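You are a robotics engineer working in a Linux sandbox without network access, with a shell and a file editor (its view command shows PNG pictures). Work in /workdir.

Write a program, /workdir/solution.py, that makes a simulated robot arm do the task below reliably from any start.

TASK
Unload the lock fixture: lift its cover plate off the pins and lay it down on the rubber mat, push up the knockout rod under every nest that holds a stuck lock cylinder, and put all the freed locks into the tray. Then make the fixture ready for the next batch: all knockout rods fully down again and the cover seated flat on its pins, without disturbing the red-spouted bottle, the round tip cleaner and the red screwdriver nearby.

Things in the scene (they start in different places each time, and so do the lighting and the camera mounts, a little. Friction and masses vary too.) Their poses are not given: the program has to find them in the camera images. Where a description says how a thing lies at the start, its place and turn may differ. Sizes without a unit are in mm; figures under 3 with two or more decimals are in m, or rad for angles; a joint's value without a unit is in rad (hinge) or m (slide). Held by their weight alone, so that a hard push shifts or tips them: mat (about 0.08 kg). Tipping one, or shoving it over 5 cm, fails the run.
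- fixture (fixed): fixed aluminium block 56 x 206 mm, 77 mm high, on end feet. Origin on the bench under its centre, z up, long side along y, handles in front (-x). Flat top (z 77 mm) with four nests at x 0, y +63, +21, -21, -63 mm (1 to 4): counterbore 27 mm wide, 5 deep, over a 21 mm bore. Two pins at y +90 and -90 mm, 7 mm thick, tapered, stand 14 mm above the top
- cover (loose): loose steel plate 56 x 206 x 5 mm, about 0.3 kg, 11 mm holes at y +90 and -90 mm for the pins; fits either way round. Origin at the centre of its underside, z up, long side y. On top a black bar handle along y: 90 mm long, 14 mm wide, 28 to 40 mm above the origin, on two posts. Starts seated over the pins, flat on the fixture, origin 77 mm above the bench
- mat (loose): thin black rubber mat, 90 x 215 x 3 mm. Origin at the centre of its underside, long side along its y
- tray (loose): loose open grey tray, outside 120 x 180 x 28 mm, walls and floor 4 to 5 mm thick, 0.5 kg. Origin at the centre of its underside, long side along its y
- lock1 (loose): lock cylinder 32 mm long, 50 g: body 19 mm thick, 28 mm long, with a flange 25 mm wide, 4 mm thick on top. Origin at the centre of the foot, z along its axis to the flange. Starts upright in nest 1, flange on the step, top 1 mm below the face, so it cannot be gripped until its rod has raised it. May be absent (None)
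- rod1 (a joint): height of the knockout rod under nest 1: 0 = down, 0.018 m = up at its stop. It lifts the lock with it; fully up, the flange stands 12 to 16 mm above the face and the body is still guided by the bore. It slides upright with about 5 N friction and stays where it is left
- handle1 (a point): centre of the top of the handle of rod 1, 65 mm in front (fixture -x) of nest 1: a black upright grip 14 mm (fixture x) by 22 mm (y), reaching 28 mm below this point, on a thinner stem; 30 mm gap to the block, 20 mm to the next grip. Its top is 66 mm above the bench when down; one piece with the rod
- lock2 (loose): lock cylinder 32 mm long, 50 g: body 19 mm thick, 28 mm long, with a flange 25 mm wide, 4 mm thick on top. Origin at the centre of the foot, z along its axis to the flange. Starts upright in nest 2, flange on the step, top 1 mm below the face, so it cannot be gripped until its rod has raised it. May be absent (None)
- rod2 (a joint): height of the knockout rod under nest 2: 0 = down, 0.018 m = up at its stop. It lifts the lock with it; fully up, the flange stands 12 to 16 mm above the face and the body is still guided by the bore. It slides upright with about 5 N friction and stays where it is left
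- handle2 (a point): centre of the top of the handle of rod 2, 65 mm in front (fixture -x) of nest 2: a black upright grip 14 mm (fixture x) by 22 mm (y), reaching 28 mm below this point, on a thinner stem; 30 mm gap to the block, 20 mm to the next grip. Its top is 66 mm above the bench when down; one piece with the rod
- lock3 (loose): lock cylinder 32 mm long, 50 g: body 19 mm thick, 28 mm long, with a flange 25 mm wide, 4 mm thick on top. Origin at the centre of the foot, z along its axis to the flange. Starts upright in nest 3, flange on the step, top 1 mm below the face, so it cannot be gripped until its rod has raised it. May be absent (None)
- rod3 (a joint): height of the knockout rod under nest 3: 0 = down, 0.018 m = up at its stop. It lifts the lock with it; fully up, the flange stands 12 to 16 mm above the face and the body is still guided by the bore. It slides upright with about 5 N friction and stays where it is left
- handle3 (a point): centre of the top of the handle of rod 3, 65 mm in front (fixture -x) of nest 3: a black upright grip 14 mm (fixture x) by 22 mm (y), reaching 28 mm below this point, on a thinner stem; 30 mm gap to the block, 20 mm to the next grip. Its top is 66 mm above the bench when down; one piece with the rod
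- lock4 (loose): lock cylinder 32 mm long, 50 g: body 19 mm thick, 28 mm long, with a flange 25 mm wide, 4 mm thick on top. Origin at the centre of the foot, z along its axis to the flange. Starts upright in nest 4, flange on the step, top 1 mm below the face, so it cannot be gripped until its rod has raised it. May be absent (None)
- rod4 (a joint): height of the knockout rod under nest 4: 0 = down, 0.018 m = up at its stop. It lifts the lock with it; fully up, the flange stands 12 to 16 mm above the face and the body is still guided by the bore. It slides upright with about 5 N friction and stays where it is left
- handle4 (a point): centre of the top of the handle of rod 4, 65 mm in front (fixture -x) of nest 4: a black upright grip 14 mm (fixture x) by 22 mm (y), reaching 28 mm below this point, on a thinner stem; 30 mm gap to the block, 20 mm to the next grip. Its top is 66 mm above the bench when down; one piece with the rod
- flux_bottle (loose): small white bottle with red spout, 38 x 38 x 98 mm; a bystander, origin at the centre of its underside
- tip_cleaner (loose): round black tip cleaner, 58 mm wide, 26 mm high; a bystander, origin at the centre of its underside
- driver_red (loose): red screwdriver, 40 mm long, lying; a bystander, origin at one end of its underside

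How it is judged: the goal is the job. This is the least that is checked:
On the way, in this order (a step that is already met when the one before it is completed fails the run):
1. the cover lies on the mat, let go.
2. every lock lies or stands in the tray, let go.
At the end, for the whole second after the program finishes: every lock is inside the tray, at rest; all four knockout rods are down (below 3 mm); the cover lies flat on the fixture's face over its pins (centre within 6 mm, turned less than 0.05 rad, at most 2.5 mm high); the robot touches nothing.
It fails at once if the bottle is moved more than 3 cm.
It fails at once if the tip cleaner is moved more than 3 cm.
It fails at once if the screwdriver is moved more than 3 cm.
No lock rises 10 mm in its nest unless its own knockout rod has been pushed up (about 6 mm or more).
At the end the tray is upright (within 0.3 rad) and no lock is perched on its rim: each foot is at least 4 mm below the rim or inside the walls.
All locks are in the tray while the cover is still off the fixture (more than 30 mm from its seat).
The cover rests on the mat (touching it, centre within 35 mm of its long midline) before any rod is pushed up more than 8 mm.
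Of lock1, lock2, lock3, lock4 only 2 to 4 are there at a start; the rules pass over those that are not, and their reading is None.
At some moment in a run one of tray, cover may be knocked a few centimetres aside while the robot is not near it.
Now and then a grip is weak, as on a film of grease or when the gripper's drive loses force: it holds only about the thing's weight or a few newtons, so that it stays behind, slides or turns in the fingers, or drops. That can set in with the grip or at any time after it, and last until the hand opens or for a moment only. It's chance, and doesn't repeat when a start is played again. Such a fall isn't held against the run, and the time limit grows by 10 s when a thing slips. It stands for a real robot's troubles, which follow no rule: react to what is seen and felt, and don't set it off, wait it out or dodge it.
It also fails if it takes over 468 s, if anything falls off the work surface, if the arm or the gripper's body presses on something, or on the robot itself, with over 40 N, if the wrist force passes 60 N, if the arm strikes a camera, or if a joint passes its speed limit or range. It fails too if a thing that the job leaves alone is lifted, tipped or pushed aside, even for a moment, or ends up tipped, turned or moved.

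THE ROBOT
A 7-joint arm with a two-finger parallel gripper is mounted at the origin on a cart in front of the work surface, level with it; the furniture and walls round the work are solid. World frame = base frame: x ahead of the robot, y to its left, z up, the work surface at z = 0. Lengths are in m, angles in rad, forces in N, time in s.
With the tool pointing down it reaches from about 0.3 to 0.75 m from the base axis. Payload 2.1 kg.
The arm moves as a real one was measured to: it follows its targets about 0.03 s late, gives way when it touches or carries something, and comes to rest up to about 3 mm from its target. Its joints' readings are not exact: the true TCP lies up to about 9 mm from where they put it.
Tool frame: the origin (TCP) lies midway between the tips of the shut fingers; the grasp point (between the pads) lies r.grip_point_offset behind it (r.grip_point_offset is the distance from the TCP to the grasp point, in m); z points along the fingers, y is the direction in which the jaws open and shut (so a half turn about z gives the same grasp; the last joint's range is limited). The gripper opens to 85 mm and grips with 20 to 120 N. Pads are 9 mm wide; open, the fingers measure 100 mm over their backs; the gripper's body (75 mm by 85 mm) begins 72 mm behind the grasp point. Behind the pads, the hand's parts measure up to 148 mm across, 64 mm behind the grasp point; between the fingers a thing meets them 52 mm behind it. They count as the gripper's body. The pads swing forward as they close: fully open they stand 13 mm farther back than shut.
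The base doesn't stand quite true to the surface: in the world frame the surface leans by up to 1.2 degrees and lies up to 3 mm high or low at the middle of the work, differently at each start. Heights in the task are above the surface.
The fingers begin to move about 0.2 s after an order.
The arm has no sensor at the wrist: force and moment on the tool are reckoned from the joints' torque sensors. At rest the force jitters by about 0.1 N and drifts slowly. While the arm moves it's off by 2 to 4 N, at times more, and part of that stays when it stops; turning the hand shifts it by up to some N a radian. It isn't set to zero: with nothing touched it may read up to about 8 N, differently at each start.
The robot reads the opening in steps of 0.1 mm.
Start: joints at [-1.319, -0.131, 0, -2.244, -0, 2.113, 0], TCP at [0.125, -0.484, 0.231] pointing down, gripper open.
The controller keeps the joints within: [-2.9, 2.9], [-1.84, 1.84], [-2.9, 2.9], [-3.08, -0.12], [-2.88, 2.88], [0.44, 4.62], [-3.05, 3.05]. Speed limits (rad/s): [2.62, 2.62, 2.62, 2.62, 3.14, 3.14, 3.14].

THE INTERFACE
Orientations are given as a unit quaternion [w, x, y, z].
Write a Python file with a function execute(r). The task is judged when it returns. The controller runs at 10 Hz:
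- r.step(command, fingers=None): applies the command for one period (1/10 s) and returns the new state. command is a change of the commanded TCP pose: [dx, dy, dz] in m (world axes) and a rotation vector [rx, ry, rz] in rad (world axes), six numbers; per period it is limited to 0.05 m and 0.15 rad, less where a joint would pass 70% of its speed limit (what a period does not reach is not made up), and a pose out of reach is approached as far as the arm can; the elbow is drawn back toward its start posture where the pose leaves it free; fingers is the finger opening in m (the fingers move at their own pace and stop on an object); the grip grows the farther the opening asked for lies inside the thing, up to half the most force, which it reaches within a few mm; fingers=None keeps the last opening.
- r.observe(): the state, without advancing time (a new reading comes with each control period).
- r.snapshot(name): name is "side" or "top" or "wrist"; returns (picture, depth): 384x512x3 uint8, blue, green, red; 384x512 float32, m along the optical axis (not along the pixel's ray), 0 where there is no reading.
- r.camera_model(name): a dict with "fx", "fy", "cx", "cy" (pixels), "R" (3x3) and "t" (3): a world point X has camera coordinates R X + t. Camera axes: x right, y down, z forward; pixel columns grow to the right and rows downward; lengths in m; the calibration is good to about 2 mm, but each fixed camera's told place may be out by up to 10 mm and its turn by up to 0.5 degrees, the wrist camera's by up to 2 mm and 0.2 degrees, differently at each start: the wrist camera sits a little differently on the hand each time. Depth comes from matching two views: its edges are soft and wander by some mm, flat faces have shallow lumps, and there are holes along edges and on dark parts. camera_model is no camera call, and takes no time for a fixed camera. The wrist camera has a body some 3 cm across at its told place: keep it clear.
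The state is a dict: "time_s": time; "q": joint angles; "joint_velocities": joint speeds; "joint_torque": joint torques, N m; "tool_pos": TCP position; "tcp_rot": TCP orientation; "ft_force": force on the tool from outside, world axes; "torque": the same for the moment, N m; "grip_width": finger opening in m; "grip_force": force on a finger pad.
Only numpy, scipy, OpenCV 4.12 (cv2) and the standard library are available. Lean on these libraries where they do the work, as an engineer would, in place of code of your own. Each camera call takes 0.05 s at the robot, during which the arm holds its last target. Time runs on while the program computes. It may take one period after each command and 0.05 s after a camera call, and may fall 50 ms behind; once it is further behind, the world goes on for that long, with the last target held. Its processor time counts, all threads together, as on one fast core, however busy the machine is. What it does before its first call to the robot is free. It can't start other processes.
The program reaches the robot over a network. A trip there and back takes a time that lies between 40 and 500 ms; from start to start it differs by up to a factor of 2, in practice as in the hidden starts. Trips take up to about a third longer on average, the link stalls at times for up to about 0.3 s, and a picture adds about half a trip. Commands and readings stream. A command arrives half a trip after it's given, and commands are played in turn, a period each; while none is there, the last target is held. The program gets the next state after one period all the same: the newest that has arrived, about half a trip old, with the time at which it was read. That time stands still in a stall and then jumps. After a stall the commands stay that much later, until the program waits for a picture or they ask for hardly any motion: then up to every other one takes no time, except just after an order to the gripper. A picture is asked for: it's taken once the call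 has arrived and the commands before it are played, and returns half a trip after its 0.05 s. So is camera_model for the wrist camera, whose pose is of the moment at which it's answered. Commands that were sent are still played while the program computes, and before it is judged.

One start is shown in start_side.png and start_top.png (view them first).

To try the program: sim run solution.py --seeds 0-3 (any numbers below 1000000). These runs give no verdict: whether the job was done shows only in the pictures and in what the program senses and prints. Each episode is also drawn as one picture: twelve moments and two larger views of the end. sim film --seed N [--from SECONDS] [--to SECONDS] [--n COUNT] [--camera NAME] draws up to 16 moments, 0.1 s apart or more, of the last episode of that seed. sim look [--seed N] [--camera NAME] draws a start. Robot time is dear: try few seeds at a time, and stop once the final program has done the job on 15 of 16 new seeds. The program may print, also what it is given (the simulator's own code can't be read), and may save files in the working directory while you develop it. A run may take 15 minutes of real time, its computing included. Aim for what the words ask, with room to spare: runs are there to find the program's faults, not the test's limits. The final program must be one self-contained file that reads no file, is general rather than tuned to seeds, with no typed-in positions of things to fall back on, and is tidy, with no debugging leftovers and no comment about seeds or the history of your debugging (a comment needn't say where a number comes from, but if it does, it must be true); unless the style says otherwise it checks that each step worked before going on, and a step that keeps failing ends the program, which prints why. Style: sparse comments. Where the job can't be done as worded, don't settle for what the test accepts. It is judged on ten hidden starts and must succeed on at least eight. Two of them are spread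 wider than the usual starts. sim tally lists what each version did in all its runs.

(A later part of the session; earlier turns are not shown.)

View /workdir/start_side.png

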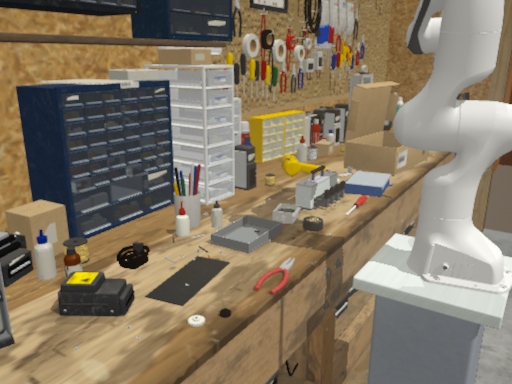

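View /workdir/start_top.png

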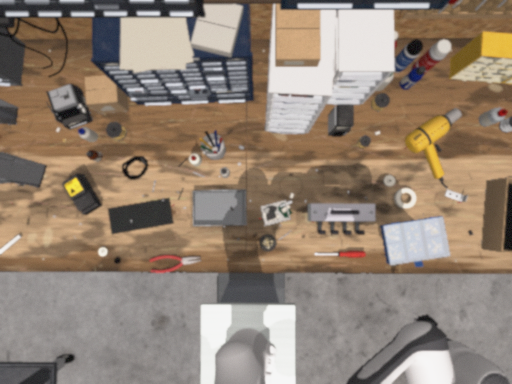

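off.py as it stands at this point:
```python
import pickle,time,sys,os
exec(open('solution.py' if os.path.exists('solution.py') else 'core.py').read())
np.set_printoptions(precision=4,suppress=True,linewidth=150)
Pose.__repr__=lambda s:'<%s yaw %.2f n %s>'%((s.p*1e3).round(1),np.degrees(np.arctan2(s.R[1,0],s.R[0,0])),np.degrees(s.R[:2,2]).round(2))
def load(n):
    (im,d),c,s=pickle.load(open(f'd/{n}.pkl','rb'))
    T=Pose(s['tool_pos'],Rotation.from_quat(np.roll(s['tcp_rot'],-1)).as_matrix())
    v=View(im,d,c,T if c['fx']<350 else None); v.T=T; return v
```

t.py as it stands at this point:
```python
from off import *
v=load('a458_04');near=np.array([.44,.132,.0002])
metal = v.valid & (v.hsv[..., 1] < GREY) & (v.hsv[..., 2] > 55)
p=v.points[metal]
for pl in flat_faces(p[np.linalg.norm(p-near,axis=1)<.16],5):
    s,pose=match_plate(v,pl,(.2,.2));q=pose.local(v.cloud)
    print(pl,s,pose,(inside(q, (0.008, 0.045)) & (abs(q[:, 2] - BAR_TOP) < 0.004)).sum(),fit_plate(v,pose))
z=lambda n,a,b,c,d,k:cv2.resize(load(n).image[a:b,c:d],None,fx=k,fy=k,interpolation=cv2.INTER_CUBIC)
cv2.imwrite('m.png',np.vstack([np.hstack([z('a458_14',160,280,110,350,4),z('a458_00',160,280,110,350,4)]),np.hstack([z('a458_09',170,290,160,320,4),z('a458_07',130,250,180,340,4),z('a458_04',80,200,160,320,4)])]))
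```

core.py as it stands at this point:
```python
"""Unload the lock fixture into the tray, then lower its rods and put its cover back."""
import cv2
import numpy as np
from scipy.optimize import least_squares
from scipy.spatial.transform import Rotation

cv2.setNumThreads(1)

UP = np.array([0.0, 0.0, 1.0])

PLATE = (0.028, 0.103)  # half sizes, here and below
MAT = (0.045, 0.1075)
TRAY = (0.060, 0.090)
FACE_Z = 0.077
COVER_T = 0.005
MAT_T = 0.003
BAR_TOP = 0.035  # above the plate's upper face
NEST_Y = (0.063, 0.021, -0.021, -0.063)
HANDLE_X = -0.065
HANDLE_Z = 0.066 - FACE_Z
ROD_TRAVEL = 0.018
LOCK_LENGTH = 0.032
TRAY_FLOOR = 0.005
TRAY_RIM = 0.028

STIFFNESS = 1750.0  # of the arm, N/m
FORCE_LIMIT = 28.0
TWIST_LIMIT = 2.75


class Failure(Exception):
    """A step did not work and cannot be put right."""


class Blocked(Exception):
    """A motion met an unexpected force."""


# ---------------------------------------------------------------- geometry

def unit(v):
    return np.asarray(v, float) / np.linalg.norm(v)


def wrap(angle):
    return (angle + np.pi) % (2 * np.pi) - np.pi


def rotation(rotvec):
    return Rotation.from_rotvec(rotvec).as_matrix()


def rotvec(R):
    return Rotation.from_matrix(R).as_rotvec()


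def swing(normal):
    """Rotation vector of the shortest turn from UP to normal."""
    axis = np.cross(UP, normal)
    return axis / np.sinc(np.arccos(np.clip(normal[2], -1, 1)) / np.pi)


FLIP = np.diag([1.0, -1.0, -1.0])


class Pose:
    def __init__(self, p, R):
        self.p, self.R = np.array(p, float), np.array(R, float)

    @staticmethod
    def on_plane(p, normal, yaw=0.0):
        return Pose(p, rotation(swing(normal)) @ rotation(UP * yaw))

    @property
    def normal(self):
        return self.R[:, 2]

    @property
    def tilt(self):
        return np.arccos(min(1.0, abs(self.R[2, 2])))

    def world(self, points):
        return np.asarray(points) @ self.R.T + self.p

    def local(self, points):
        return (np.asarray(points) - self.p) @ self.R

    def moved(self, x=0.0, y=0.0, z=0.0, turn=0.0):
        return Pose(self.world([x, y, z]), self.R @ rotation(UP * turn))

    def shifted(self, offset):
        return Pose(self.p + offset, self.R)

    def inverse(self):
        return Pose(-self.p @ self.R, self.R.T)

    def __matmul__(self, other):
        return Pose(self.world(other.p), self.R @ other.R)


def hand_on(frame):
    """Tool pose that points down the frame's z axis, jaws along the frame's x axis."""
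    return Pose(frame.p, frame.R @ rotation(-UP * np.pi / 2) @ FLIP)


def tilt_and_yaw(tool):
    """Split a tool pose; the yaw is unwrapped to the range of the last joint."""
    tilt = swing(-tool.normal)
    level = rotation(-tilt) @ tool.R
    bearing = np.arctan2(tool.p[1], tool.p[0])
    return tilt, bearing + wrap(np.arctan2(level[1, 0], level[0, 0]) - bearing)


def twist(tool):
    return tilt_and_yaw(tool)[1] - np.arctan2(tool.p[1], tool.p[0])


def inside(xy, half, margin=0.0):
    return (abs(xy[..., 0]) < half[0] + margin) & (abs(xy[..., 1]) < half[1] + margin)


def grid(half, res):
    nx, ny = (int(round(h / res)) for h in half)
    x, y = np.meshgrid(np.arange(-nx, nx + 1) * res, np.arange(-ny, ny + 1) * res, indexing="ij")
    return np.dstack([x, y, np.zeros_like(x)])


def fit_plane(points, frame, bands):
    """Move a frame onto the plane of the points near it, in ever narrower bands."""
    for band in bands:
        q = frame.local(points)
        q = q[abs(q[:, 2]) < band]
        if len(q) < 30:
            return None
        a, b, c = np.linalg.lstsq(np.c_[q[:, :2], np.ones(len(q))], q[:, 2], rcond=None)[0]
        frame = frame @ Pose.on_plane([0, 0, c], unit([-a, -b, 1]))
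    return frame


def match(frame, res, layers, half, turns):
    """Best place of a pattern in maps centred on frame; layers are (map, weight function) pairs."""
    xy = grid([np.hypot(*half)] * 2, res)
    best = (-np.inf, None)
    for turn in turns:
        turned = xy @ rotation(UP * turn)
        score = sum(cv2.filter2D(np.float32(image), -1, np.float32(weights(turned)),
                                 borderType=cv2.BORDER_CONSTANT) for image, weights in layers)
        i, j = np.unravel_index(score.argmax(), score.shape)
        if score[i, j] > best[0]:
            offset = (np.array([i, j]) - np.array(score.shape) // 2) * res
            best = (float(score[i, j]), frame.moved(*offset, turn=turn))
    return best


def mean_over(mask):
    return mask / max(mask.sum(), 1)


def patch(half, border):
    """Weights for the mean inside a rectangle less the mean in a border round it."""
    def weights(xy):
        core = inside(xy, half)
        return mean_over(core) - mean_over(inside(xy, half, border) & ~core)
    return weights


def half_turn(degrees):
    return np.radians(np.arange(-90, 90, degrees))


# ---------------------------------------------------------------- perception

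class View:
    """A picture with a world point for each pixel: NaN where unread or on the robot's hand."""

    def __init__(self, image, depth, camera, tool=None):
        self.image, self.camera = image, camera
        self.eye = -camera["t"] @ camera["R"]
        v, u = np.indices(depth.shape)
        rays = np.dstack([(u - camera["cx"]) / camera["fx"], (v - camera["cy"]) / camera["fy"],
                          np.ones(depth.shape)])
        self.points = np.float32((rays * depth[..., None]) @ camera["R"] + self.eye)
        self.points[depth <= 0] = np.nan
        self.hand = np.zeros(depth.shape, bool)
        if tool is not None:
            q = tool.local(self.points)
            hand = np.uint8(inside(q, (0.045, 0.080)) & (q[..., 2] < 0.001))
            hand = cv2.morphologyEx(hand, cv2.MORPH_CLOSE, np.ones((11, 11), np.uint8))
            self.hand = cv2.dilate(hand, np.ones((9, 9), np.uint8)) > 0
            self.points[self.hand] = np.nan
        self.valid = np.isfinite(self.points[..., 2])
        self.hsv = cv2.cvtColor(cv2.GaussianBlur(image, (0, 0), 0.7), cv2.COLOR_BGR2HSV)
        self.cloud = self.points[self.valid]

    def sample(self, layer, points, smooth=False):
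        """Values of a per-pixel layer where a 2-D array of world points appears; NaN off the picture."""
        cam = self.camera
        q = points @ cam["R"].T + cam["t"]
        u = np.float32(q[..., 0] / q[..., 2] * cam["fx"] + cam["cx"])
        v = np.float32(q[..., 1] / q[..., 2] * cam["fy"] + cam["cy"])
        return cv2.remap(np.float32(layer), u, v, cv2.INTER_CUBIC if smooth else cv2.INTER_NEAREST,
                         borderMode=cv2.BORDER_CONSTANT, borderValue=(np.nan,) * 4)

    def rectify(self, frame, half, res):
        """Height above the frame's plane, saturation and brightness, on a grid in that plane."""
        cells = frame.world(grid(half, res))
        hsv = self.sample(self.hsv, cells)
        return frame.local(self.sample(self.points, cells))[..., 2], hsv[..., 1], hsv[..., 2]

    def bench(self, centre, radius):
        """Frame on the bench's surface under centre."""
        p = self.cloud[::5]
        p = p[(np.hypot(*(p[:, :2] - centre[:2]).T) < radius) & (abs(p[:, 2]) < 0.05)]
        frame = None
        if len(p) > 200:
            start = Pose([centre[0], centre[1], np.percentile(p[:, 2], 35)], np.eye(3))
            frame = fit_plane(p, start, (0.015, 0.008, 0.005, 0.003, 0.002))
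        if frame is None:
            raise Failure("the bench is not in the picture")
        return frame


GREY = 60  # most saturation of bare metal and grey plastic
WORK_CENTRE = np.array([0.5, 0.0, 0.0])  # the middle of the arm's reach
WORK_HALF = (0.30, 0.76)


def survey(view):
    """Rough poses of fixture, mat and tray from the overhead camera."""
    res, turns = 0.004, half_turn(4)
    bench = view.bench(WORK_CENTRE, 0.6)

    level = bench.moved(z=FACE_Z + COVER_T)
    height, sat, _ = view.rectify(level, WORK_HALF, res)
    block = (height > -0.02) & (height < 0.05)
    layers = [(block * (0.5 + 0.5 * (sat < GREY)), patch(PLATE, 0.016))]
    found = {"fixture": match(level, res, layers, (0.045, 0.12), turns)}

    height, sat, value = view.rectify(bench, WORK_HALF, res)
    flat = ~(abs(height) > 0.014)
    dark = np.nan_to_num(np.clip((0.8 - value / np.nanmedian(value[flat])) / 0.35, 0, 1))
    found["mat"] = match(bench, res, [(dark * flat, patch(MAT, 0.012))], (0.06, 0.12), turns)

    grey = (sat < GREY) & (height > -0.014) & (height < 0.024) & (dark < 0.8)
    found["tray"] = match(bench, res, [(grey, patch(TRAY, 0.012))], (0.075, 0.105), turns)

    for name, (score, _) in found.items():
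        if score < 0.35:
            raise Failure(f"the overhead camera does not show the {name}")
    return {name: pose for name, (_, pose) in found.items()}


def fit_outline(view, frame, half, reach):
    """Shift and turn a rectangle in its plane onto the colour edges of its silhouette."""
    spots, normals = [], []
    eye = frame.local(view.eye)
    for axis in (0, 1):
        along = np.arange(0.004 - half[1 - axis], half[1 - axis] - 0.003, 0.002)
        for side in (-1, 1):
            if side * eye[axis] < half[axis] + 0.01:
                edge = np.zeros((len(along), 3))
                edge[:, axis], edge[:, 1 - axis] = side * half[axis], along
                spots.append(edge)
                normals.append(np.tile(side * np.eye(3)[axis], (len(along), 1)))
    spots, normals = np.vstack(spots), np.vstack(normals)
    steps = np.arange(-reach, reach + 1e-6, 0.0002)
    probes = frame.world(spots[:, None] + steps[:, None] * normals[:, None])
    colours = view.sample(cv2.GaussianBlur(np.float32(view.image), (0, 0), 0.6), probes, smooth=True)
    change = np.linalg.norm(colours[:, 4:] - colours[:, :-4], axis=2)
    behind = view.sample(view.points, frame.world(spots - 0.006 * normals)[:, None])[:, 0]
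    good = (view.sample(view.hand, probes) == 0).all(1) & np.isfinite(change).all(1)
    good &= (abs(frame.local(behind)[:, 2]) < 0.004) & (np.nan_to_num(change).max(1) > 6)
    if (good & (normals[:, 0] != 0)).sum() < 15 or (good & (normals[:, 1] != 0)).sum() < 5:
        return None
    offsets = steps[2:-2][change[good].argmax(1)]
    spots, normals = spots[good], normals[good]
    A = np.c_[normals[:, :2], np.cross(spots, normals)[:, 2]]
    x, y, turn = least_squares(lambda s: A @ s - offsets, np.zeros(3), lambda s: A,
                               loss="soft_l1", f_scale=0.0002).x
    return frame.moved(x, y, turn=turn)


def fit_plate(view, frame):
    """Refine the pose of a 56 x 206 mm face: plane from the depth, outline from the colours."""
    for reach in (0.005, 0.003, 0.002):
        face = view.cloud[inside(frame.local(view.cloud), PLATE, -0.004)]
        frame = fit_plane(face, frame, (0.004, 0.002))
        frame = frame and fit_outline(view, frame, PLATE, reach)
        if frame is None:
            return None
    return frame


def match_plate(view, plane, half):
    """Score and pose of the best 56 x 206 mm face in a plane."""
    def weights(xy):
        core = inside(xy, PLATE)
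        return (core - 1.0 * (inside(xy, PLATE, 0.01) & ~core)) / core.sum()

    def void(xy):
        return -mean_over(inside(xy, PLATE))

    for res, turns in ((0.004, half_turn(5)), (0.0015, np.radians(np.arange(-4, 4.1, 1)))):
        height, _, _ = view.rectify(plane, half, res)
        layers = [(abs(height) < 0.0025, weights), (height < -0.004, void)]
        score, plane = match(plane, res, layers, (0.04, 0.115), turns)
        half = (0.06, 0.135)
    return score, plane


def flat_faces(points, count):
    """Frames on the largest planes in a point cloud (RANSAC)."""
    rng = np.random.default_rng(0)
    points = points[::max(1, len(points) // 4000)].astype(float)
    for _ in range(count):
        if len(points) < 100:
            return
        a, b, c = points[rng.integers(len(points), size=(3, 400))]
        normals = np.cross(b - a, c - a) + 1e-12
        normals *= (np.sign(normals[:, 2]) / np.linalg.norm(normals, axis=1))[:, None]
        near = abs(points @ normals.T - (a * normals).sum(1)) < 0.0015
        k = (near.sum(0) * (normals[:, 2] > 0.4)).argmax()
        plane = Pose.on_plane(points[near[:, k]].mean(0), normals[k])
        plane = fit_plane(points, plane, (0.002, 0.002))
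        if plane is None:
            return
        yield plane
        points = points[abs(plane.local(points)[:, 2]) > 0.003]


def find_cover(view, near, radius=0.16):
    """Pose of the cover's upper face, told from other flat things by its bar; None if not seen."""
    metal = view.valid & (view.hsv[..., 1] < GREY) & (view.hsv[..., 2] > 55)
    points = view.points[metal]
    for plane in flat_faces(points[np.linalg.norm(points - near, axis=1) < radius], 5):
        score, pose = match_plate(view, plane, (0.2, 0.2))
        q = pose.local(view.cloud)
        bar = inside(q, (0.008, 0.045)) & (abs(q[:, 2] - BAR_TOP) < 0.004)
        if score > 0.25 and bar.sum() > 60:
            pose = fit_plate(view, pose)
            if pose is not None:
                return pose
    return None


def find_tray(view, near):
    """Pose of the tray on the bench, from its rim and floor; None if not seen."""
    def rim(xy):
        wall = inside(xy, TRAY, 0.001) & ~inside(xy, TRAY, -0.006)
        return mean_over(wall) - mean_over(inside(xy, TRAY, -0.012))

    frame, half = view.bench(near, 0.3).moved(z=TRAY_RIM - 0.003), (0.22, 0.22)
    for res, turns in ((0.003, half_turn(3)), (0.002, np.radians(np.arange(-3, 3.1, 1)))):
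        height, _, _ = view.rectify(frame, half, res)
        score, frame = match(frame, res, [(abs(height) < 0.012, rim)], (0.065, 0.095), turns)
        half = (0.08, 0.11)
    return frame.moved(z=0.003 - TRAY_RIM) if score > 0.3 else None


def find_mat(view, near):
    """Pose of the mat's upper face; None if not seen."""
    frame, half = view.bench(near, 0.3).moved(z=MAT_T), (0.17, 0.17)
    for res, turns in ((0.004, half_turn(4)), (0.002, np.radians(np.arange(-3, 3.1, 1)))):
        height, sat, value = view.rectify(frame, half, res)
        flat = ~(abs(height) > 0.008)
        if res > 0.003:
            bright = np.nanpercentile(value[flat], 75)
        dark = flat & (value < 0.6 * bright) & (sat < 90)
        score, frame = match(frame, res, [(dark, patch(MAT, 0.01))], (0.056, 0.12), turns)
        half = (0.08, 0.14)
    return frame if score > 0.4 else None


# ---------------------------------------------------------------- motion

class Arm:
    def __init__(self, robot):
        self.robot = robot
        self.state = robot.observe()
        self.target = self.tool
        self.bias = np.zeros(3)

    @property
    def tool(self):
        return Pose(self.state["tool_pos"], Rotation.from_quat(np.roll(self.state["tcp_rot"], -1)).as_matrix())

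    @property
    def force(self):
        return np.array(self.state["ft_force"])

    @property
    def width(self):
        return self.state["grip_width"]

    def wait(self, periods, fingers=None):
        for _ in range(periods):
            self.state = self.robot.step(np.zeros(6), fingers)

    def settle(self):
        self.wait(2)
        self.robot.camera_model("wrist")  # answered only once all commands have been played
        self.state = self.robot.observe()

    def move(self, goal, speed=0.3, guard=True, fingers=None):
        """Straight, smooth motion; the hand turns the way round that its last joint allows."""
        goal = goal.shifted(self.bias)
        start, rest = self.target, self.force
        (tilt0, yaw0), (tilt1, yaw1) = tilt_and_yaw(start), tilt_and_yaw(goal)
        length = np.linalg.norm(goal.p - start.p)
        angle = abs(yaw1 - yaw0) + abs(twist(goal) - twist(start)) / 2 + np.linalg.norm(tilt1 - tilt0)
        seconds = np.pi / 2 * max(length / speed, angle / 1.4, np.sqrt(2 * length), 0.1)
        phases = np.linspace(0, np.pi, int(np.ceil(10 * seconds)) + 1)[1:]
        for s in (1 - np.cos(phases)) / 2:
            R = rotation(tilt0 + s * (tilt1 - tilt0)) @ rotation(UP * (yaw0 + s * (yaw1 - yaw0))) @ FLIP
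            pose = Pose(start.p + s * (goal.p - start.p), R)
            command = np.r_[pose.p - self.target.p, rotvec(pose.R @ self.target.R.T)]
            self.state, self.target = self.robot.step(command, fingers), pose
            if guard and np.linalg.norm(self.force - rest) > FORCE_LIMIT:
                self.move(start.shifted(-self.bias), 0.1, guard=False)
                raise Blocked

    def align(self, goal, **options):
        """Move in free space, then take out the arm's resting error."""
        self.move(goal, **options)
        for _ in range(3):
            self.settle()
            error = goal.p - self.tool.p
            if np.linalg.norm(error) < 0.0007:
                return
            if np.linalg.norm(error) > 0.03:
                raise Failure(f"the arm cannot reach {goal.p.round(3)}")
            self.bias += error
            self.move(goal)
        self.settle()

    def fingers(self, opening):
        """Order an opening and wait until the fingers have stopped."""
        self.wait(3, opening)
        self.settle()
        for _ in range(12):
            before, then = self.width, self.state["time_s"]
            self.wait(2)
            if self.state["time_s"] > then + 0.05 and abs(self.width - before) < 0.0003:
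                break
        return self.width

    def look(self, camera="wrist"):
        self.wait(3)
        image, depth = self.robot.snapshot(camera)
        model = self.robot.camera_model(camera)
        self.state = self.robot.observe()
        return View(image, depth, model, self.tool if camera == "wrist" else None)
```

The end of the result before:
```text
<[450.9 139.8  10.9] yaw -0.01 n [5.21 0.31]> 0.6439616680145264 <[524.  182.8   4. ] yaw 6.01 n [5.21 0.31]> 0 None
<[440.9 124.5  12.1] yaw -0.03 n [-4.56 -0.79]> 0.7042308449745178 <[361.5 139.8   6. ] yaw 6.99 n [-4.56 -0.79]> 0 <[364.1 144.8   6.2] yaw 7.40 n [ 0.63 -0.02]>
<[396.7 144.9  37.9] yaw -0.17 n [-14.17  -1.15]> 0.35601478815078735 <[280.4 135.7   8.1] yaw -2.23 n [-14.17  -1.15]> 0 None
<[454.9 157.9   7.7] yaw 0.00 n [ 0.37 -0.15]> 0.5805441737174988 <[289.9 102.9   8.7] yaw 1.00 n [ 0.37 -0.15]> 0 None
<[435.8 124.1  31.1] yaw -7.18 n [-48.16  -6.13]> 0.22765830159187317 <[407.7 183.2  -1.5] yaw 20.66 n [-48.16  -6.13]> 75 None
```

```bash
cd /workdir; cat > t.py <<'E'
from off import *
for n in ['a1','a6','a7','a458_03','a458_06','a458_10','a458_13']:
    s=pickle.load(open(f'd/{n}.pkl','rb'))[2]; print(n,s['q'].round(2),round(twist(load(n).T),2))
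for n in ['a3','a4','a458_09','a1']:
    (im,d),c,s=pickle.load(open(f'd/{n}.pkl','rb')); v=View(im,d,c); q=load(n).T.local(v.cloud); q=q[inside(q,(.06,.09))&(q[:,2]<0.002)]
    print(n,s['grip_width'])
    for z in np.arange(0,-.12,-.01):
        k=q[(q[:,2]<z)&(q[:,2]>z-.01)]
        if len(k)>20: print('  ',round(z,3),np.percentile(k[:,0],[2,98]),np.percentile(k[:,1],[1,99]))
v=load('a458_07');F=fit_plate(v,Pose.on_plane([.5498,-.222,.0817],UP,np.radians(7.8)));q=F.local(v.cloud)
for y in NEST_Y:
    h=q[inside(q-[HANDLE_X,y,0],(.005,.008)),2]-HANDLE_Z;print(len(h),np.percentile(h,[25,50,75,90]),np.percentile(q[np.hypot(q[:,0],q[:,1]-y)<.007,2],[10,50,90]))
E
python3 t.py
```

```text
a1 [-0.65  0.23  0.15 -1.98 -0.05  2.21  1.41] -1.37
a6 [ 0.31  0.08  0.26 -2.08 -0.03  2.16  2.47] -2.44
a7 [ 0.25 -0.2   0.05 -2.4   0.01  2.2   2.18] -2.19
a458_03 [ 0.07 -0.08  0.21 -2.47  0.04  2.37  1.72] -1.76
a458_06 [-0.35  0.26 -0.15 -1.96  0.04  2.21  0.91] -0.94
a458_10 [ 0.31  0.05  0.28 -2.25 -0.01  2.3   2.03] -2.02
a458_13 [-0.43 -0.05 -0.18 -2.38 -0.03  2.33  0.84] -0.82
a3 0.039984
   0.0 [-0.0046  0.0284] [-0.0369  0.0416]
   -0.01 [-0.0057  0.0265] [-0.0367  0.0429]
   -0.02 [-0.0082  0.0239] [-0.0381  0.0576]
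   -0.03 [-0.0084  0.0172] [-0.0547  0.0634]
   -0.04 [-0.0087  0.0372] [-0.0497  0.0679]
   -0.05 [-0.0107  0.0342] [-0.0719  0.0649]
   -0.06 [-0.0131  0.0247] [-0.0593  0.0661]
   -0.07 [-0.0123  0.012 ] [-0.0556  0.0552]
   -0.08 [-0.0166  0.0135] [-0.0579  0.0593]
   -0.09 [-0.0168  0.0106] [-0.0601  0.0595]
   -0.1 [-0.0169 -0.0007] [-0.0634  0.0623]
   -0.11 [-0.0195 -0.0061] [-0.0648  0.0628]
a4 0.0
   0.0 [-0.0042  0.032 ] [-0.015   0.0247]
   -0.01 [-0.007   0.0319] [-0.0254  0.0361]
   -0.02 [-0.0086  0.033 ] [-0.0135  0.041 ]
   -0.03 [-0.0088  0.0362] [-0.0376  0.0481]
   -0.04 [-0.009  0.026] [-0.0472  0.0477]
   -0.05 [-0.0114  0.0247] [-0.0565  0.0584]
   -0.06 [-0.0129  0.0163] [-0.0578  0.0556]
   -0.07 [-0.0124  0.0091] [-0.0413  0.04  ]
   -0.08 [-0.0167  0.0088] [-0.0485  0.0496]
   -0.09 [-0.0168  0.0077] [-0.0555  0.0544]
   -0.1 [-0.0169 -0.0016] [-0.059  0.059]
   -0.11 [-0.0195 -0.0048] [-0.0581  0.0575]
a458_09 0.020468
   0.0 [-0.012   0.0357] [-0.0658  0.0266]
   -0.01 [-0.0121  0.0107] [-0.0157  0.0193]
   -0.02 [-0.0087  0.0209] [-0.0451  0.0428]
   -0.03 [-0.0088  0.0328] [-0.0504  0.0652]
   -0.04 [-0.009   0.0316] [-0.049   0.0585]
   -0.05 [-0.0117  0.0303] [-0.066   0.0607]
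   -0.06 [-0.0133  0.0181] [-0.0465  0.0563]
   -0.07 [-0.0127  0.0108] [-0.0455  0.0489]
   -0.08 [-0.0171  0.0122] [-0.0517  0.0577]
   -0.09 [-0.0171  0.0097] [-0.0551  0.0587]
   -0.1 [-0.0172 -0.0017] [-0.0584  0.0627]
   -0.11 [-0.0198 -0.0049] [-0.0596  0.0634]
a1 0.085442
   0.0 [0.0001 0.0236] [-0.0625  0.0768]
   -0.01 [-0.0041  0.021 ] [-0.0583  0.0783]
   -0.02 [-0.0051  0.0211] [-0.0654  0.0698]
   -0.03 [-0.0083  0.0187] [-0.0647  0.0717]
   -0.04 [-0.0085  0.0153] [-0.0626  0.064 ]
   -0.05 [-0.0087  0.0269] [-0.0787  0.0748]
   -0.06 [-0.0092  0.0353] [-0.0808  0.0853]
   -0.07 [-0.0131  0.0247] [-0.0769  0.0773]
   -0.08 [-0.0128  0.0111] [-0.0728  0.072 ]
   -0.09 [-0.0167  0.0103] [-0.0719  0.0715]
   -0.1 [-0.0169  0.0022] [-0.071   0.0695]
   -0.11 [-0.0195 -0.008 ] [-0.0695  0.0642]
279 [-0.0006  0.0001  0.0007  0.0012] [-0.0016 -0.0006  0.0002]
241 [-0.0008 -0.      0.0005  0.001 ] [-0.0018 -0.0007  0.0002]
193 [-0.0004  0.0001  0.0006  0.001 ] [-0.0015 -0.0008  0.0002]
251 [-0.0319  0.0176  0.0183  0.0188] [0.0151 0.016  0.0169]
```

```bash
cd /workdir; cat > edit.py <<'E'
s=open('core.py').read()
def between(a,b,new):
    global s
    i=s.index(a); j=s.index(b,i) if b else len(s); s=s[:i]+new+s[j:]
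def rep(a,b):
    global s
    assert s.count(a)==1,a; s=s.replace(a,b)
rep('from scipy.optimize','from scipy import ndimage\nfrom scipy.optimize')
between('STIFFNESS','class Failure','''FORCE_LIMIT = 28.0
TWIST_LIMIT = 2.7
TRAVEL_Z = 0.145  # fingertips above the bench
OPEN = 0.085
BAR_GRIP = 0.009  # fingertips above the cover's upper face
LOCK_GRIP = 0.012  # fingertips below a raised lock's top
TRAY_SLOTS = np.array([[0.018, 0.048], [-0.018, 0.016], [0.018, -0.016], [-0.018, -0.048]])


''')
rep('''def inside(xy''','''def facing(frame, tool):
    """The frame or its half turn, whichever the hand takes up more easily."""
    def effort(option):
        hand = hand_on(option)
        return 10 * (abs(twist(hand)) > TWIST_LIMIT) + abs(tilt_and_yaw(hand)[1] - tilt_and_yaw(tool)[1])
    return min((frame, frame.moved(turn=np.pi)), key=effort)


def inside(xy''')
rep('self.image, self.camera = image, camera','self.image, self.depth, self.camera = image, depth, camera')
rep('''        self.cloud = self.points[self.valid]
''','''        self.cloud = self.points[self.valid]
        self.metal = self.valid & (self.hsv[..., 1] < GREY) & (self.hsv[..., 2] > 55)
''')
rep('''    def bench(self''','''    def saw_through(self, points):
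        """Which points lie in what this view showed as free space."""
        nearest = cv2.erode(np.where(self.depth > 0, self.depth, 9).astype(np.float32), np.ones((7, 7)))
        nearest[self.hand | (nearest > 8)] = 0
        distance = points @ self.camera["R"][2] + self.camera["t"][2]
        beyond = self.sample(self.points, points[None])[0]
        return (self.sample(nearest, points[None])[0] > distance + 0.008) & np.isfinite(beyond[:, 0])

    def bench(self''')
between('GREY = 60','def survey','')
rep('FORCE_LIMIT = 28.0','''GREY = 60  # most saturation of bare metal and grey plastic
WORK_CENTRE = np.array([0.5, 0.0, 0.0])  # the middle of the arm's reach
WORK_HALF = (0.30, 0.76)

FORCE_LIMIT = 28.0''')
rep('def survey(view):','def survey(view, bench):')
rep('''    bench = view.bench(WORK_CENTRE, 0.6)

''','\n')
rep('def fit_outline','''def raster(points, half, res, values=1.0):
    """Map of the largest value of the points in each cell; -inf where there are none."""
    shape = np.array(grid(half, res).shape[:2])
    cells = np.rint(points[:, :2] / res).astype(int) + shape // 2
    keep = ((cells >= 0) & (cells < shape)).all(1)
    image = np.full(shape, -np.inf)
    np.maximum.at(image, tuple(cells[keep].T), np.broadcast_to(values, keep.shape)[keep])
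    return image


def spot_cover(view, frame, half):
    """Rough pose of the cover in an overhead view, as a light plate with a dark bar; None if not seen."""
    res, bar = 0.004, (0.007, 0.042)
    q, (_, sat, value) = frame.local(view.cloud), view.hsv[view.valid].T
    low = q[:, 2] < 0.15
    typical = np.median(value[abs(q[:, 2]) < 0.02])
    light = raster(q[low & (sat < GREY) & (value > 0.7 * typical)], half, res) > 0
    dark = raster(q[low & (value < 0.6 * typical)], half, res) > 0

    def plate(xy):
        core = inside(xy, PLATE)
        return mean_over(core & ~inside(xy, bar, 0.006)) - 0.5 * mean_over(inside(xy, PLATE, 0.01) & ~core)

    def handle(xy):
        return mean_over(inside(xy, bar)) - mean_over(inside(xy, PLATE) & ~inside(xy, bar, 0.006))

    score, pose = match(frame, res, [(light, plate), (dark, handle)], (0.04, 0.115), half_turn(6))
    if score < 1.05:
        return None
    q = pose.local(view.cloud)
    return pose.moved(z=np.median(q[inside(q, PLATE), 2]))


def fit_outline''')
between('def flat_faces','def find_tray','''def flat_faces(view, mask, count):
    """Frames on the largest planes among the masked pixels, grown from small flat patches."""
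    points = view.points[mask]
    points = points[::max(1, len(points) // 4000)].astype(float)
    rows, cols = np.nonzero(cv2.erode(cv2.medianBlur(np.uint8(mask), 3), np.ones((11, 11)), borderValue=0))
    seeds = []
    for k in np.random.default_rng(0).permutation(len(rows))[:150]:
        window = np.s_[rows[k] - 5:rows[k] + 6, cols[k] - 5:cols[k] + 6]
        piece = view.points[window][mask[window]].astype(float)
        normal = np.linalg.eigh(np.cov(piece.T))[1][:, 0]
        if abs(normal[2]) > 0.5:
            seed = Pose.on_plane(piece.mean(0), normal * np.sign(normal[2]))
            nearby = points[np.linalg.norm(points - seed.p, axis=1) < 0.02]
            seed = fit_plane(nearby, seed, (0.002,)) or seed
            if np.std(seed.local(piece)[:, 2]) < 0.0011:
                seeds.append(seed)
    for _ in range(count):
        if not seeds or len(points) < 100:
            return
        best = max(seeds, key=lambda seed: (abs((points - seed.p) @ seed.normal) < 0.0012).sum())
        plane = fit_plane(points, best, (0.002, 0.002))
        if plane is None:
            return
        yield plane
        points = points[abs(plane.local(points)[:, 2]) > 0.0025]
        seeds = [seed for seed in seeds if abs(plane.local(seed.p)[2]) > 0.0025]


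def cover_candidates(view, near, radius):
    mask = view.metal & (np.linalg.norm(view.points - near, axis=2) < radius)
    for plane in flat_faces(view, mask, 4):
        score, pose = match_plate(view, plane, (0.2, 0.2))
        if score > 0.2:
            yield pose


def find_cover(view, near):
    """Rough pose of the cover's upper face, told from other flat things by its bar; None if not seen."""
    for pose in cover_candidates(view, near, 0.18):
        q = pose.local(view.cloud)
        bar = q[inside(q, (0.008, 0.045)) & (abs(q[:, 2] - BAR_TOP) < 0.004)]
        if len(bar) > 60 and np.ptp(bar[:, 1]) > 0.05:
            return pose
    return None


def find_held_cover(view, tool):
    """Pose of the cover's upper face in the tool frame, its y axis toward the camera; None if not seen."""
    for pose in cover_candidates(view, tool.world([-0.055, 0, 0.015]), 0.065):
        x, y, z = tool.local(pose.p)
        if abs(x) < 0.045 and abs(y) < 0.012 and 0 < z < 0.04:
            pose = fit_plate(view, pose)
            if pose is not None:
                return tool.inverse() @ pose.moved(turn=np.pi * (pose.local(view.eye)[1] < 0))
    return None


def level_at(points, half, percentile=50):
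    heights = points[inside(points, half), 2]
    return np.percentile(heights, percentile) if len(heights) > 10 else np.nan


def lumps(frame, points):
    """Groups of neighbouring points as (area, points) in the frame."""
    half, res = (0.4, 0.4), 0.002
    q = frame.local(points)
    q = q[inside(q, half)]
    taken = cv2.morphologyEx(np.uint8(raster(q, half, res) > 0), cv2.MORPH_CLOSE, np.ones((2, 2), np.uint8))
    labels, count = ndimage.label(ndimage.binary_opening(taken, np.ones((4, 4))))
    owner = labels[tuple((np.rint(q[:, :2] / res).astype(int) + np.array(labels.shape) // 2).T)]
    groups = [((labels == k).sum() * res ** 2, q[owner == k]) for k in range(1, count + 1)]
    return [(area, group) for area, group in groups if area > 2e-4 and len(group) > 20]


def tray_contents(view, tray):
    """Number of locks in the tray, and their points in its frame."""
    q = tray.local(view.cloud)
    found = lumps(tray, view.cloud[inside(q, TRAY, -0.008) & (q[:, 2] > TRAY_FLOOR + 0.012)])
    count = sum(max(1, round(area / 5.6e-4)) for area, _ in found)
    return count, np.vstack([np.empty((0, 3))] + [group for _, group in found])


def lock_frame(frame, points):
    """Frame on the top of a loose lock, y along its length."""
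    top = np.percentile(points[:, 2], 90)
    xy = points[points[:, 2] > top - 0.009, :2]
    along = np.linalg.eigh(np.cov(xy.T))[1][:, 1]
    return frame.moved(*xy.mean(0), top, turn=np.arctan2(along[1], along[0]) - np.pi / 2)


def hand_hits(tool, opening, points):
    """Number of points in the room that the hand sweeps on its way to a pose."""
    x, y, z = abs(tool.local(points) * [1, 1, -1]).T
    behind = tool.local(points)[:, 2] < 0
    parts = ((0.007, opening / 2 + 0.010, 0.0), (0.012, opening / 2 + 0.022, 0.03),
             (0.016, 0.062, 0.05), (0.045, 0.070, 0.085), (0.11, 0.07, 0.15))
    return int((behind & np.any([(x < a) & (y < b) & (z > c) for a, b, c in parts], axis=0)).sum())


def plan_grasp(view, lock, tool):
    """Clearest grasp of a loose lock as (tool pose, opening); None if it is hemmed in."""
    q = lock.local(view.cloud)
    own = inside(q, (0.016, 0.021)) & (q[:, 2] > -0.02)
    others = view.cloud[~own & inside(q, (0.16, 0.16)) & (q[:, 2] > -0.017)]
    upright = np.ptp(q[own & (q[:, 2] > -0.009), 1]) < 0.029
    grips = [(0, 0.036, 0), (90, 0.044, 2), (20, 0.040, 3), (-20, 0.040, 3)]
    if upright:
        grips = [(degrees, 0.036, 0) for degrees in range(0, 180, 20)]
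    options = []
    for degrees, opening, cost in grips:
        frame = facing(lock.moved(z=-0.010, turn=np.radians(degrees)), tool)
        for lean in (0, 0.25, -0.25, 0.5, -0.5):
            hand = hand_on((frame @ Pose([0, 0, 0], rotation([lean, 0, 0]))).moved(z=-0.005))
            hits = hand_hits(hand, opening, others)
            wary = hand_hits(hand.moved(z=0.001), opening + 0.01, others)
            options.append((hits + 0.05 * wary + cost + 10 * abs(lean), hits, hand, opening))
    _, hits, hand, opening = min(options, key=lambda option: option[0])
    return (hand, opening) if hits < 40 else None


''')
between('        dark = flat & (value < 0.6 * bright)','        half = (0.08, 0.14)','''        dark = flat & (value < 0.6 * bright) & (sat < GREY + 20)
        wood = flat & (sat > GREY) & ~dark
        score, frame = match(frame, res, [(1.0 * dark - wood, patch(MAT, 0.01))], (0.056, 0.12), turns)
''')
rep('return frame if score > 0.4 else None','return frame if score > 0.6 else None')
rep("        self.bias = np.zeros(3)\n","")
rep("        goal = goal.shifted(self.bias)\n","")
rep("start.shifted(-self.bias), 0.1","start, 0.1")
between("            error = goal.p - self.tool.p","    def fingers",'''            error = np.linalg.norm(goal.p - self.tool.p)
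            if error > 0.04:
                raise Failure(f"the arm cannot reach {goal.p.round(3)}")
            if error < 0.0007 and np.linalg.norm(rotvec(goal.R @ self.tool.R.T)) < 0.005:
                return
            self.target = self.tool
            self.move(goal)

    def holds(self, narrowest, widest):
        return narrowest < self.width < widest

    @property
    def firm(self):
        return self.state["grip_force"] > 30

''')
s+='''

# ---------------------------------------------------------------- the job

def tries(count, what):
    yield from range(count)
    raise Failure(f"could not {what} in {count} tries")


class Job:
    def __init__(self, robot):
        self.arm = Arm(robot)
        self.home = self.arm.tool
        view = self.arm.look("top")
        self.bench = view.bench(WORK_CENTRE, 0.6)
        self.overhead = survey(view, self.bench)
        self.cover = self.overhead["fixture"]
        self.face = facing(self.cover, self.home).moved(z=-COVER_T)
        self.mat, self.tray = self.overhead["mat"], self.overhead["tray"]
        self.front = self.nests = self.rods = None
        self.earlier = []  # wrist views from before any lock was freed
        self.locks_freed = False

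    # ---- getting about

    def lifted(self, pose):
        return pose.shifted(UP * max(0.0, TRAVEL_Z - self.bench.local(pose.p)[2]))

    def travel(self, goal, fingers=None):
        """Up to the travel height, across, and down to the goal."""
        arm = self.arm
        start, end = self.lifted(arm.target), self.lifted(goal)
        if start.p[2] > arm.target.p[2] + 0.005:
            arm.move(start, guard=False)
        arm.move(end, speed=0.4, guard=False, fingers=fingers)
        if end.p[2] > goal.p[2]:
            arm.move(goal, speed=0.2)

    def look_from(self, tool, fingers=OPEN):
        self.travel(tool, fingers)
        view = self.arm.look()
        if not self.locks_freed:
            self.earlier.append(view)
        return view

    def look_at(self, point, fingers=OPEN, height=0.16):
        """View with the camera above a point, the hand turned as at the fixture where it can be."""
        bearing = np.arctan2(point[1], point[0])
        yaw = bearing + np.clip(wrap(tilt_and_yaw(hand_on(self.face))[1] - bearing), -2.3, 2.3)
        x, y, _ = self.bench.local(point)
        frame = self.bench.moved(x, y, height, turn=yaw + np.pi / 2)
        return self.look_from(hand_on(frame.moved(y=-0.065)), fingers)

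    # ---- cover

    def locate_mat(self):
        for _ in tries(3, "see the mat"):
            mat = find_mat(self.look_at(self.mat.p), self.mat.p)
            if mat is not None:
                self.mat = mat
                return

    def locate_cover(self):
        for attempt in tries(6, "find the cover lying handle up"):
            level = facing(self.cover, self.arm.target)
            level = Pose.on_plane(level.p, self.bench.normal, np.arctan2(level.R[1, 0], level.R[0, 0]))
            rise = max(0.09, 0.15 - self.bench.local(level.p)[2])
            view = self.look_from(hand_on(level.moved(y=-0.04, z=rise)))
            rough = find_cover(view, self.cover.p)
            if rough is None:
                self.travel(self.home)
                self.cover = spot_cover(self.arm.look("top"), self.bench, WORK_HALF) or self.cover
                continue
            fine = fit_plate(view, rough)
            self.cover = facing(fine or rough, self.arm.target)
            if fine is not None and (inside(level.local(fine.p), (0.03, 0.03)) or attempt > 2):
                return view

    def grip_cover(self):
        arm, cover = self.arm, self.cover
        hover = hand_on(cover.moved(z=BAR_TOP + 0.02))
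        self.travel(hover, 0.04)
        arm.align(hover)
        try:
            arm.move(hand_on(cover.moved(z=BAR_GRIP)), speed=0.08)
            arm.fingers(0.0)
            if arm.holds(0.007, 0.02) and arm.firm:
                arm.move(arm.target.shifted(0.035 * self.face.normal), speed=0.07)
                arm.settle()
                if arm.holds(0.007, 0.02):
                    return True
        except Blocked:
            pass
        arm.fingers(0.04)
        return False

    def put_cover(self, seat):
        """Lower the held cover onto a seat and let go; False if it is still in the hand."""
        arm = self.arm
        seat = facing(seat, arm.target)
        self.travel(hand_on(seat.moved(z=0.05)))
        for _ in range(3):
            view = arm.look()
            if not arm.holds(0.007, 0.02):
                return True
            held = find_held_cover(view, arm.tool)
            if held is None:
                continue
            goal = seat @ held.inverse()
            arm.align(goal.shifted(0.02 * seat.normal))
            try:
                if self.lower(goal, seat.normal):
                    self.cover = seat
                    arm.fingers(0.04)
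                    return True
            except Blocked:
                pass
            arm.move(goal.shifted(0.04 * seat.normal), guard=False)
        return False

    def lower(self, goal, normal):
        """Come down to the goal in stages; False if the load is held up on the way."""
        for height, slack in ((0.006, 0.003), (-0.0025, 0.006)):
            stage = goal.shifted(height * normal)
            self.arm.move(stage, speed=0.03)
            self.arm.settle()
            if (self.arm.tool.p - stage.p) @ normal > slack:
                return False
        return True

    def lay_on_mat(self):
        """Put the held cover on the mat; if its pose in the hand is unknown, as it was gripped."""
        seat = self.mat.moved(z=COVER_T)
        if not self.put_cover(seat):
            self.cover = facing(seat, self.arm.target)
            self.travel(hand_on(self.cover.moved(z=BAR_GRIP + 0.012)))
            self.arm.fingers(0.04)

    def cover_to_mat(self):
        for _ in tries(7, "lay the cover on the mat"):
            if self.grip_cover():
                self.lay_on_mat()
            self.locate_cover()
            x, y, z = self.mat.local(self.cover.p)
            if abs(x) < 0.018 and abs(y) < 0.03 and abs(z - COVER_T) < 0.004 and self.cover.tilt < 0.06:
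                return

    def keep_cover_on_mat(self):
        """Put the cover back if the overhead camera shows that it was knocked off the mat."""
        mat = self.overhead["mat"]
        spotted = spot_cover(self.arm.look("top"), mat, (0.2, 0.24))
        if spotted is None or inside(mat.local(spotted.p), (0.022, 0.07)):
            return
        print("the cover has been knocked aside")
        self.cover = spotted
        self.locate_mat()
        self.locate_cover()
        if not inside(self.mat.local(self.cover.p), (0.018, 0.06)):
            self.cover_to_mat()

    def cover_is_seated(self):
        corners = [[x * PLATE[0], y * PLATE[1], 0] for x in (-1, 1) for y in (-1, 1)]
        q = self.face.local(self.cover.world(corners))
        return (abs(q[:, 2] - COVER_T).max() < 0.002 and np.hypot(*q.mean(0)[:2]) < 0.004
                and abs(self.cover.R[:, 1] @ self.face.R[:, 0]) < 0.035)

    def cover_to_fixture(self):
        self.locate_cover()
        for _ in tries(7, "seat the cover"):
            if self.grip_cover() and not self.put_cover(self.face.moved(z=COVER_T)):
                self.lay_on_mat()
                self.inspect()
            self.locate_cover()
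            if self.cover_is_seated():
                return

    # ---- fixture and rods

    def meet_fixture(self):
        """Take the fixture's pose from the seated cover, and see on which side the handles are."""
        view = self.locate_cover()
        self.face = self.cover.moved(z=-COVER_T)
        q = self.face.local(view.cloud) - [0, 0, HANDLE_Z]
        q = q[abs(q[:, 2]) < 0.005]
        self.front = max((1, -1), key=lambda side: sum(
            inside(q - [side * HANDLE_X, y, 0], (0.007, 0.011)).sum() for y in NEST_Y))

    def inspect(self):
        """Measure the open fixture: its face, the top of what is in each nest, and each rod's height."""
        for attempt in tries(4, "see the fixture's nests and handles"):
            spot = self.face.moved(-self.front * (0.02 - 0.005 * attempt), -0.05, 0.085)
            view = self.look_from(hand_on(spot))
            face = fit_plate(view, self.face)
            if face is None or np.linalg.norm(face.p - self.face.p) > 0.006:
                continue
            q = face.local(view.cloud)
            tops = q[q[:, 2] > HANDLE_Z - 0.008] - [self.front * HANDLE_X, 0, HANDLE_Z]
            self.face = face
            self.nests = np.array([level_at(q - [0, y, 0], (0.006, 0.006)) for y in NEST_Y])
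            self.rods = np.array([level_at(tops - [0, y, 0], (0.005, 0.008), 60) for y in NEST_Y])
            if np.isfinite(self.rods).all():
                return view

    def loaded(self):
        return [k for k, top in enumerate(self.nests) if top > -0.005]

    def handle(self, k, z):
        return hand_on(self.face.moved(self.front * HANDLE_X, NEST_Y[k], HANDLE_Z + z))

    def over_handle(self, k, opening):
        hover = self.handle(k, ROD_TRAVEL + 0.014)
        if abs(self.face.local(self.arm.target.p)[0] - self.front * HANDLE_X) > 0.005:
            self.travel(hover, opening)
        self.arm.align(hover, fingers=opening)
        return hover

    def raise_rod(self, k):
        arm = self.arm
        hover = self.over_handle(k, 0.032)
        try:
            arm.move(self.handle(k, self.rods[k] - 0.017), speed=0.08)
            arm.fingers(0.0)
            if arm.holds(0.007, 0.02):
                arm.move(self.handle(k, ROD_TRAVEL - 0.017 + 0.009), speed=0.04)
                arm.wait(3)
        except Blocked:
            pass
        arm.fingers(0.032)
        arm.move(hover, guard=False)

    def raise_rods(self):
        for _ in tries(6, "push up the knockout rods"):
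            low = [k for k in self.loaded() if self.nests[k] < 0.0105 and self.rods[k] < ROD_TRAVEL - 0.002]
            if not low:
                return
            for k in low:
                if not self.locks_freed:
                    self.keep_cover_on_mat()
                self.raise_rod(k)
            self.inspect()

    def lower_rods(self):
        for attempt in tries(5, "push down the knockout rods"):
            self.inspect()
            high = np.flatnonzero(self.rods > 0.0018)
            if not len(high):
                return
            self.arm.fingers(0.0)
            for k in high:
                hover = self.over_handle(k, 0.0)
                try:
                    self.arm.move(self.handle(k, -0.009 - 0.001 * attempt), speed=0.05)
                    self.arm.wait(3)
                except Blocked:
                    pass
                self.arm.move(hover, guard=False)

    # ---- locks

    def locate_tray(self, fingers=OPEN):
        """Find the tray afresh; returns the number of locks in it and their points."""
        for _ in tries(4, "see the tray"):
            view = self.look_at(self.tray.p, fingers, TRAVEL_Z)
            tray = find_tray(view, self.tray.p)
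            if tray is not None:
                moved, self.tray = np.linalg.norm(tray.p - self.tray.p), tray
                if moved < 0.03:
                    return tray_contents(view, tray)

    def grip_lock(self, grasp, opening):
        """Take a lock and draw it clear; False if it stayed behind."""
        arm = self.arm
        hover = grasp.moved(z=-0.03)
        self.travel(hover, opening)
        arm.align(hover)
        try:
            arm.move(grasp, speed=0.06)
            arm.fingers(0.0)
            if arm.holds(0.012, 0.036) and arm.firm:
                arm.move(grasp.moved(z=-0.035), speed=0.06)
                arm.settle()
                if arm.holds(0.012, 0.036):
                    return True
        except Blocked:
            pass
        arm.fingers(opening)
        arm.move(hover, guard=False)
        return False

    def put_lock(self, overhang):
        """Set the held lock, which reaches overhang past the fingertips, on the tray's freest spot."""
        arm = self.arm
        _, taken = self.locate_tray(fingers=None)
        if not arm.holds(0.012, 0.036):
            return False

        def room(slot):
            return np.linalg.norm(taken[:, :2] - slot, axis=1).min(initial=0.033)

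        spot = self.tray.moved(*max(TRAY_SLOTS, key=room), TRAY_FLOOR + overhang + 0.002)
        goal = Pose(spot.p, arm.target.R)
        arm.move(goal.shifted(0.035 * UP))
        try:
            arm.move(goal, speed=0.06)
        except Blocked:
            pass
        arm.settle()
        held = arm.holds(0.012, 0.036)
        arm.fingers(max(0.034, arm.width + 0.012))
        return held

    def stray_locks(self, view):
        """Frames of the lock-sized metal things that are new, outside the tray and the nests."""
        bench = view.bench(view.eye, 0.4)
        p = view.points[view.metal]
        height, on_face = bench.local(p)[:, 2], self.face.local(p)
        keep = (height > 0.012) & (height < 0.13) & ~inside(self.tray.local(p), TRAY, 0.004)
        keep &= ~(inside(on_face, PLATE, 0.003) & (on_face[:, 2] < 0.009))
        for k in self.loaded():
            if self.nests[k] < 0.019:
                keep &= np.hypot(on_face[:, 0], on_face[:, 1] - NEST_Y[k]) > 0.016
        p = p[keep]
        p = p[::len(p) // 30000 + 1]
        if len(p) < 20:
            return []
        p = p[np.any([old.saw_through(p) for old in self.earlier], axis=0)]
        return [lock_frame(bench, group) for area, group in lumps(bench, p)
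                if area < 1.3e-3 and np.ptp(group[:, :2], axis=0).max() < 0.055]

    def search_points(self):
        """Along the way from the fixture to the tray first, then to either side of it."""
        way = [self.face.p + s * (self.tray.p - self.face.p) for s in (0.0, 0.3, 0.6, 1.0)]
        way.append(self.face.p + 0.18 * unit(self.face.p - self.tray.p))
        yield from way
        for radius, points in ((0.42, way[3::-1]), (0.6, way[:4])):
            for point in points:
                yield radius * unit(point * [1, 1, 0])

    def fetch_stray(self):
        """Look for a dropped lock and take it to the tray; False if none was seen."""
        for point in self.search_points():
            for seen in self.stray_locks(self.look_at(point)):
                view = self.look_at(seen.p, height=TRAVEL_Z)
                close = [lock for lock in self.stray_locks(view) if np.linalg.norm(lock.p - seen.p) < 0.04]
                plan = plan_grasp(view, close[0], self.arm.target) if close else None
                if plan is not None:
                    print("fetching a dropped lock")
                    if self.grip_lock(*plan):
                        self.put_lock(LOCK_LENGTH - 0.015)
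                    return True
        return False

    def unload(self):
        self.inspect()
        total = len(self.loaded())
        if total == 0:
            raise Failure("no lock is seen in the fixture")
        print(f"{total} locks in the fixture")
        self.raise_rods()
        self.locks_freed = True
        for _ in tries(total + 10, "get all locks into the tray"):
            raised = [k for k in self.loaded() if 0.008 < self.nests[k] < 0.019]
            if raised:
                depth = min(LOCK_GRIP, self.nests[raised[0]] - 0.003)
                grasp = hand_on(self.face.moved(0, NEST_Y[raised[0]], self.nests[raised[0]] - depth))
                if self.grip_lock(grasp, 0.042) and self.put_lock(LOCK_LENGTH - depth) and raised[1:]:
                    self.inspect()
                    continue
            count, _ = self.locate_tray()
            self.inspect()
            left = [k for k in self.loaded() if self.nests[k] < 0.019]
            if count >= total and not left:
                return
            if count + len(left) < total and not self.fetch_stray() and not left:
                raise Failure("a dropped lock cannot be found or reached")
            self.raise_rods()

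    def run(self):
        self.look_at((self.face.p + self.tray.p) / 2)
        self.locate_tray()
        self.locate_mat()
        self.meet_fixture()
        self.cover_to_mat()
        self.unload()
        self.lower_rods()
        self.cover_to_fixture()


def execute(r):
    try:
        Job(r).run()
        print("done: locks in the tray, rods down, cover seated")
    except Failure as failure:
        print(f"stopped: {failure}")
    except Blocked:
        print("stopped: the hand met something on its way")
'''
open('solution.py','w').write(s)
E
python3 edit.py; cat > t.py <<'E'
from off import *
for n,near in [('a458_04',[.44,.132,.0002]),('a458_04',[.41,.15,.01]),('a1',[.52,-.29,.08]),('a458_01',[.54,-.21,.08])]:
    t=time.time();v=load(n);c=find_cover(v,np.array(near));print(c,fit_plate(v,c),time.time()-t)
for n in ['a458_02','a458_03']:
    t=time.time();v=load(n);print(find_held_cover(v,v.T),time.time()-t)
print(find_mat(load('a458_04'),np.array([.44,.132,0])),find_mat(load('a6'),np.array([.476,.356,0])))
for n in ['a458_00','a458_12','a458_14']:
    v=load(n);b=v.bench(WORK_CENTRE,.6);t=time.time();print(spot_cover(v,b,WORK_HALF),time.time()-t)
v=load('a458_10');T=find_tray(v,np.array([.424,.372,0]));print(T,tray_contents(v,T)[0])
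J=Job.__new__(Job);J.earlier=[load('a458_%02d'%i) for i in (1,4,5,6,7)];J.tray=T;J.face=fit_plate(load('a458_07'),Pose.on_plane([.5498,-.222,.0817],UP,np.radians(7.8)));J.nests=np.array([0,0,0,-.02])
for n in ['a458_09','a458_10','a458_11','a458_13']:
    v=load(n);t=time.time();L=J.stray_locks(v);print(n,L,[plan_grasp(v,l,v.T) for l in L],time.time()-t)
E
python3 t.py
```

```text
<[438.1 130.4  13.3] yaw 7.00 n [ 0.74 -0.01]> <[438.  130.4  13.4] yaw 6.12 n [ 0.64 -0.02]> 0.9987649917602539
<[437.5 130.3  13.3] yaw 6.02 n [0.84 0.02]> <[437.9 130.4  13.4] yaw 6.14 n [ 0.64 -0.02]> 0.9579577445983887
<[ 523.9 -288.6   87. ] yaw -16.00 n [-0.25 -0.49]> <[ 524.3 -288.4   87. ] yaw -16.14 n [-0.24 -0.49]> 0.9737651348114014
<[ 550.4 -222.7   87. ] yaw 8.00 n [0.59 0.24]> <[ 550.1 -222.6   87.1] yaw 7.86 n [0.68 0.25]> 1.0422186851501465
<[-0.2  1.8 10.1] yaw -89.98 n [0.21 0.13]> 1.0648293495178223
<[ 0.1  1.6 10. ] yaw -90.06 n [0.21 0.19]> 0.9743444919586182
<[448.  124.    8.3] yaw 6.00 n [ 0.63 -0.01]> <[466.  360.3  15.1] yaw -10.00 n [-0.1  -0.92]>
<[ 541.5 -212.4   77.1] yaw 6.00 n [ 1.06 -0.31]> 1.3344647884368896
<[392.2 192.    9.2] yaw 6.00 n [ 1.06 -0.28]> 1.3060600757598877
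<[392.1 196.    8.4] yaw 6.00 n [ 1.09 -0.34]> 1.5735695362091064
<[429.7 365.    5.9] yaw -82.00 n [ 0.7  -0.07]> 0
a458_09 [<[ 514.1 -289.1   41.8] yaw 103.30 n [0.55 0.18]>] [None] 0.08649778366088867
a458_10 [] [] 0.030418872833251953
a458_11 [<[ 394.9 -216.4   39.2] yaw 8.25 n [0.64 0.27]>] [(<[ 394.8 -216.4   24.2] yaw -81.75 n [-0.64 -0.27]>, 0.036)] 0.15097451210021973
a458_13 [<[ 395.1 -217.    39.2] yaw 30.47 n [0.64 0.31]>, <[ 492.8 -290.    90.3] yaw 10.23 n [0.64 0.31]>, <[ 518.2 -287.8   40.2] yaw 66.00 n [0.64 0.31]>] [(<[ 394.9 -217.1   24.2] yaw -59.53 n [-0.64 -0.31]>, 0.036), (<[ 492.6 -290.1   75.3] yaw -79.77 n [-0.64 -0.31]>, 0.036), None] 0.31760692596435547
```

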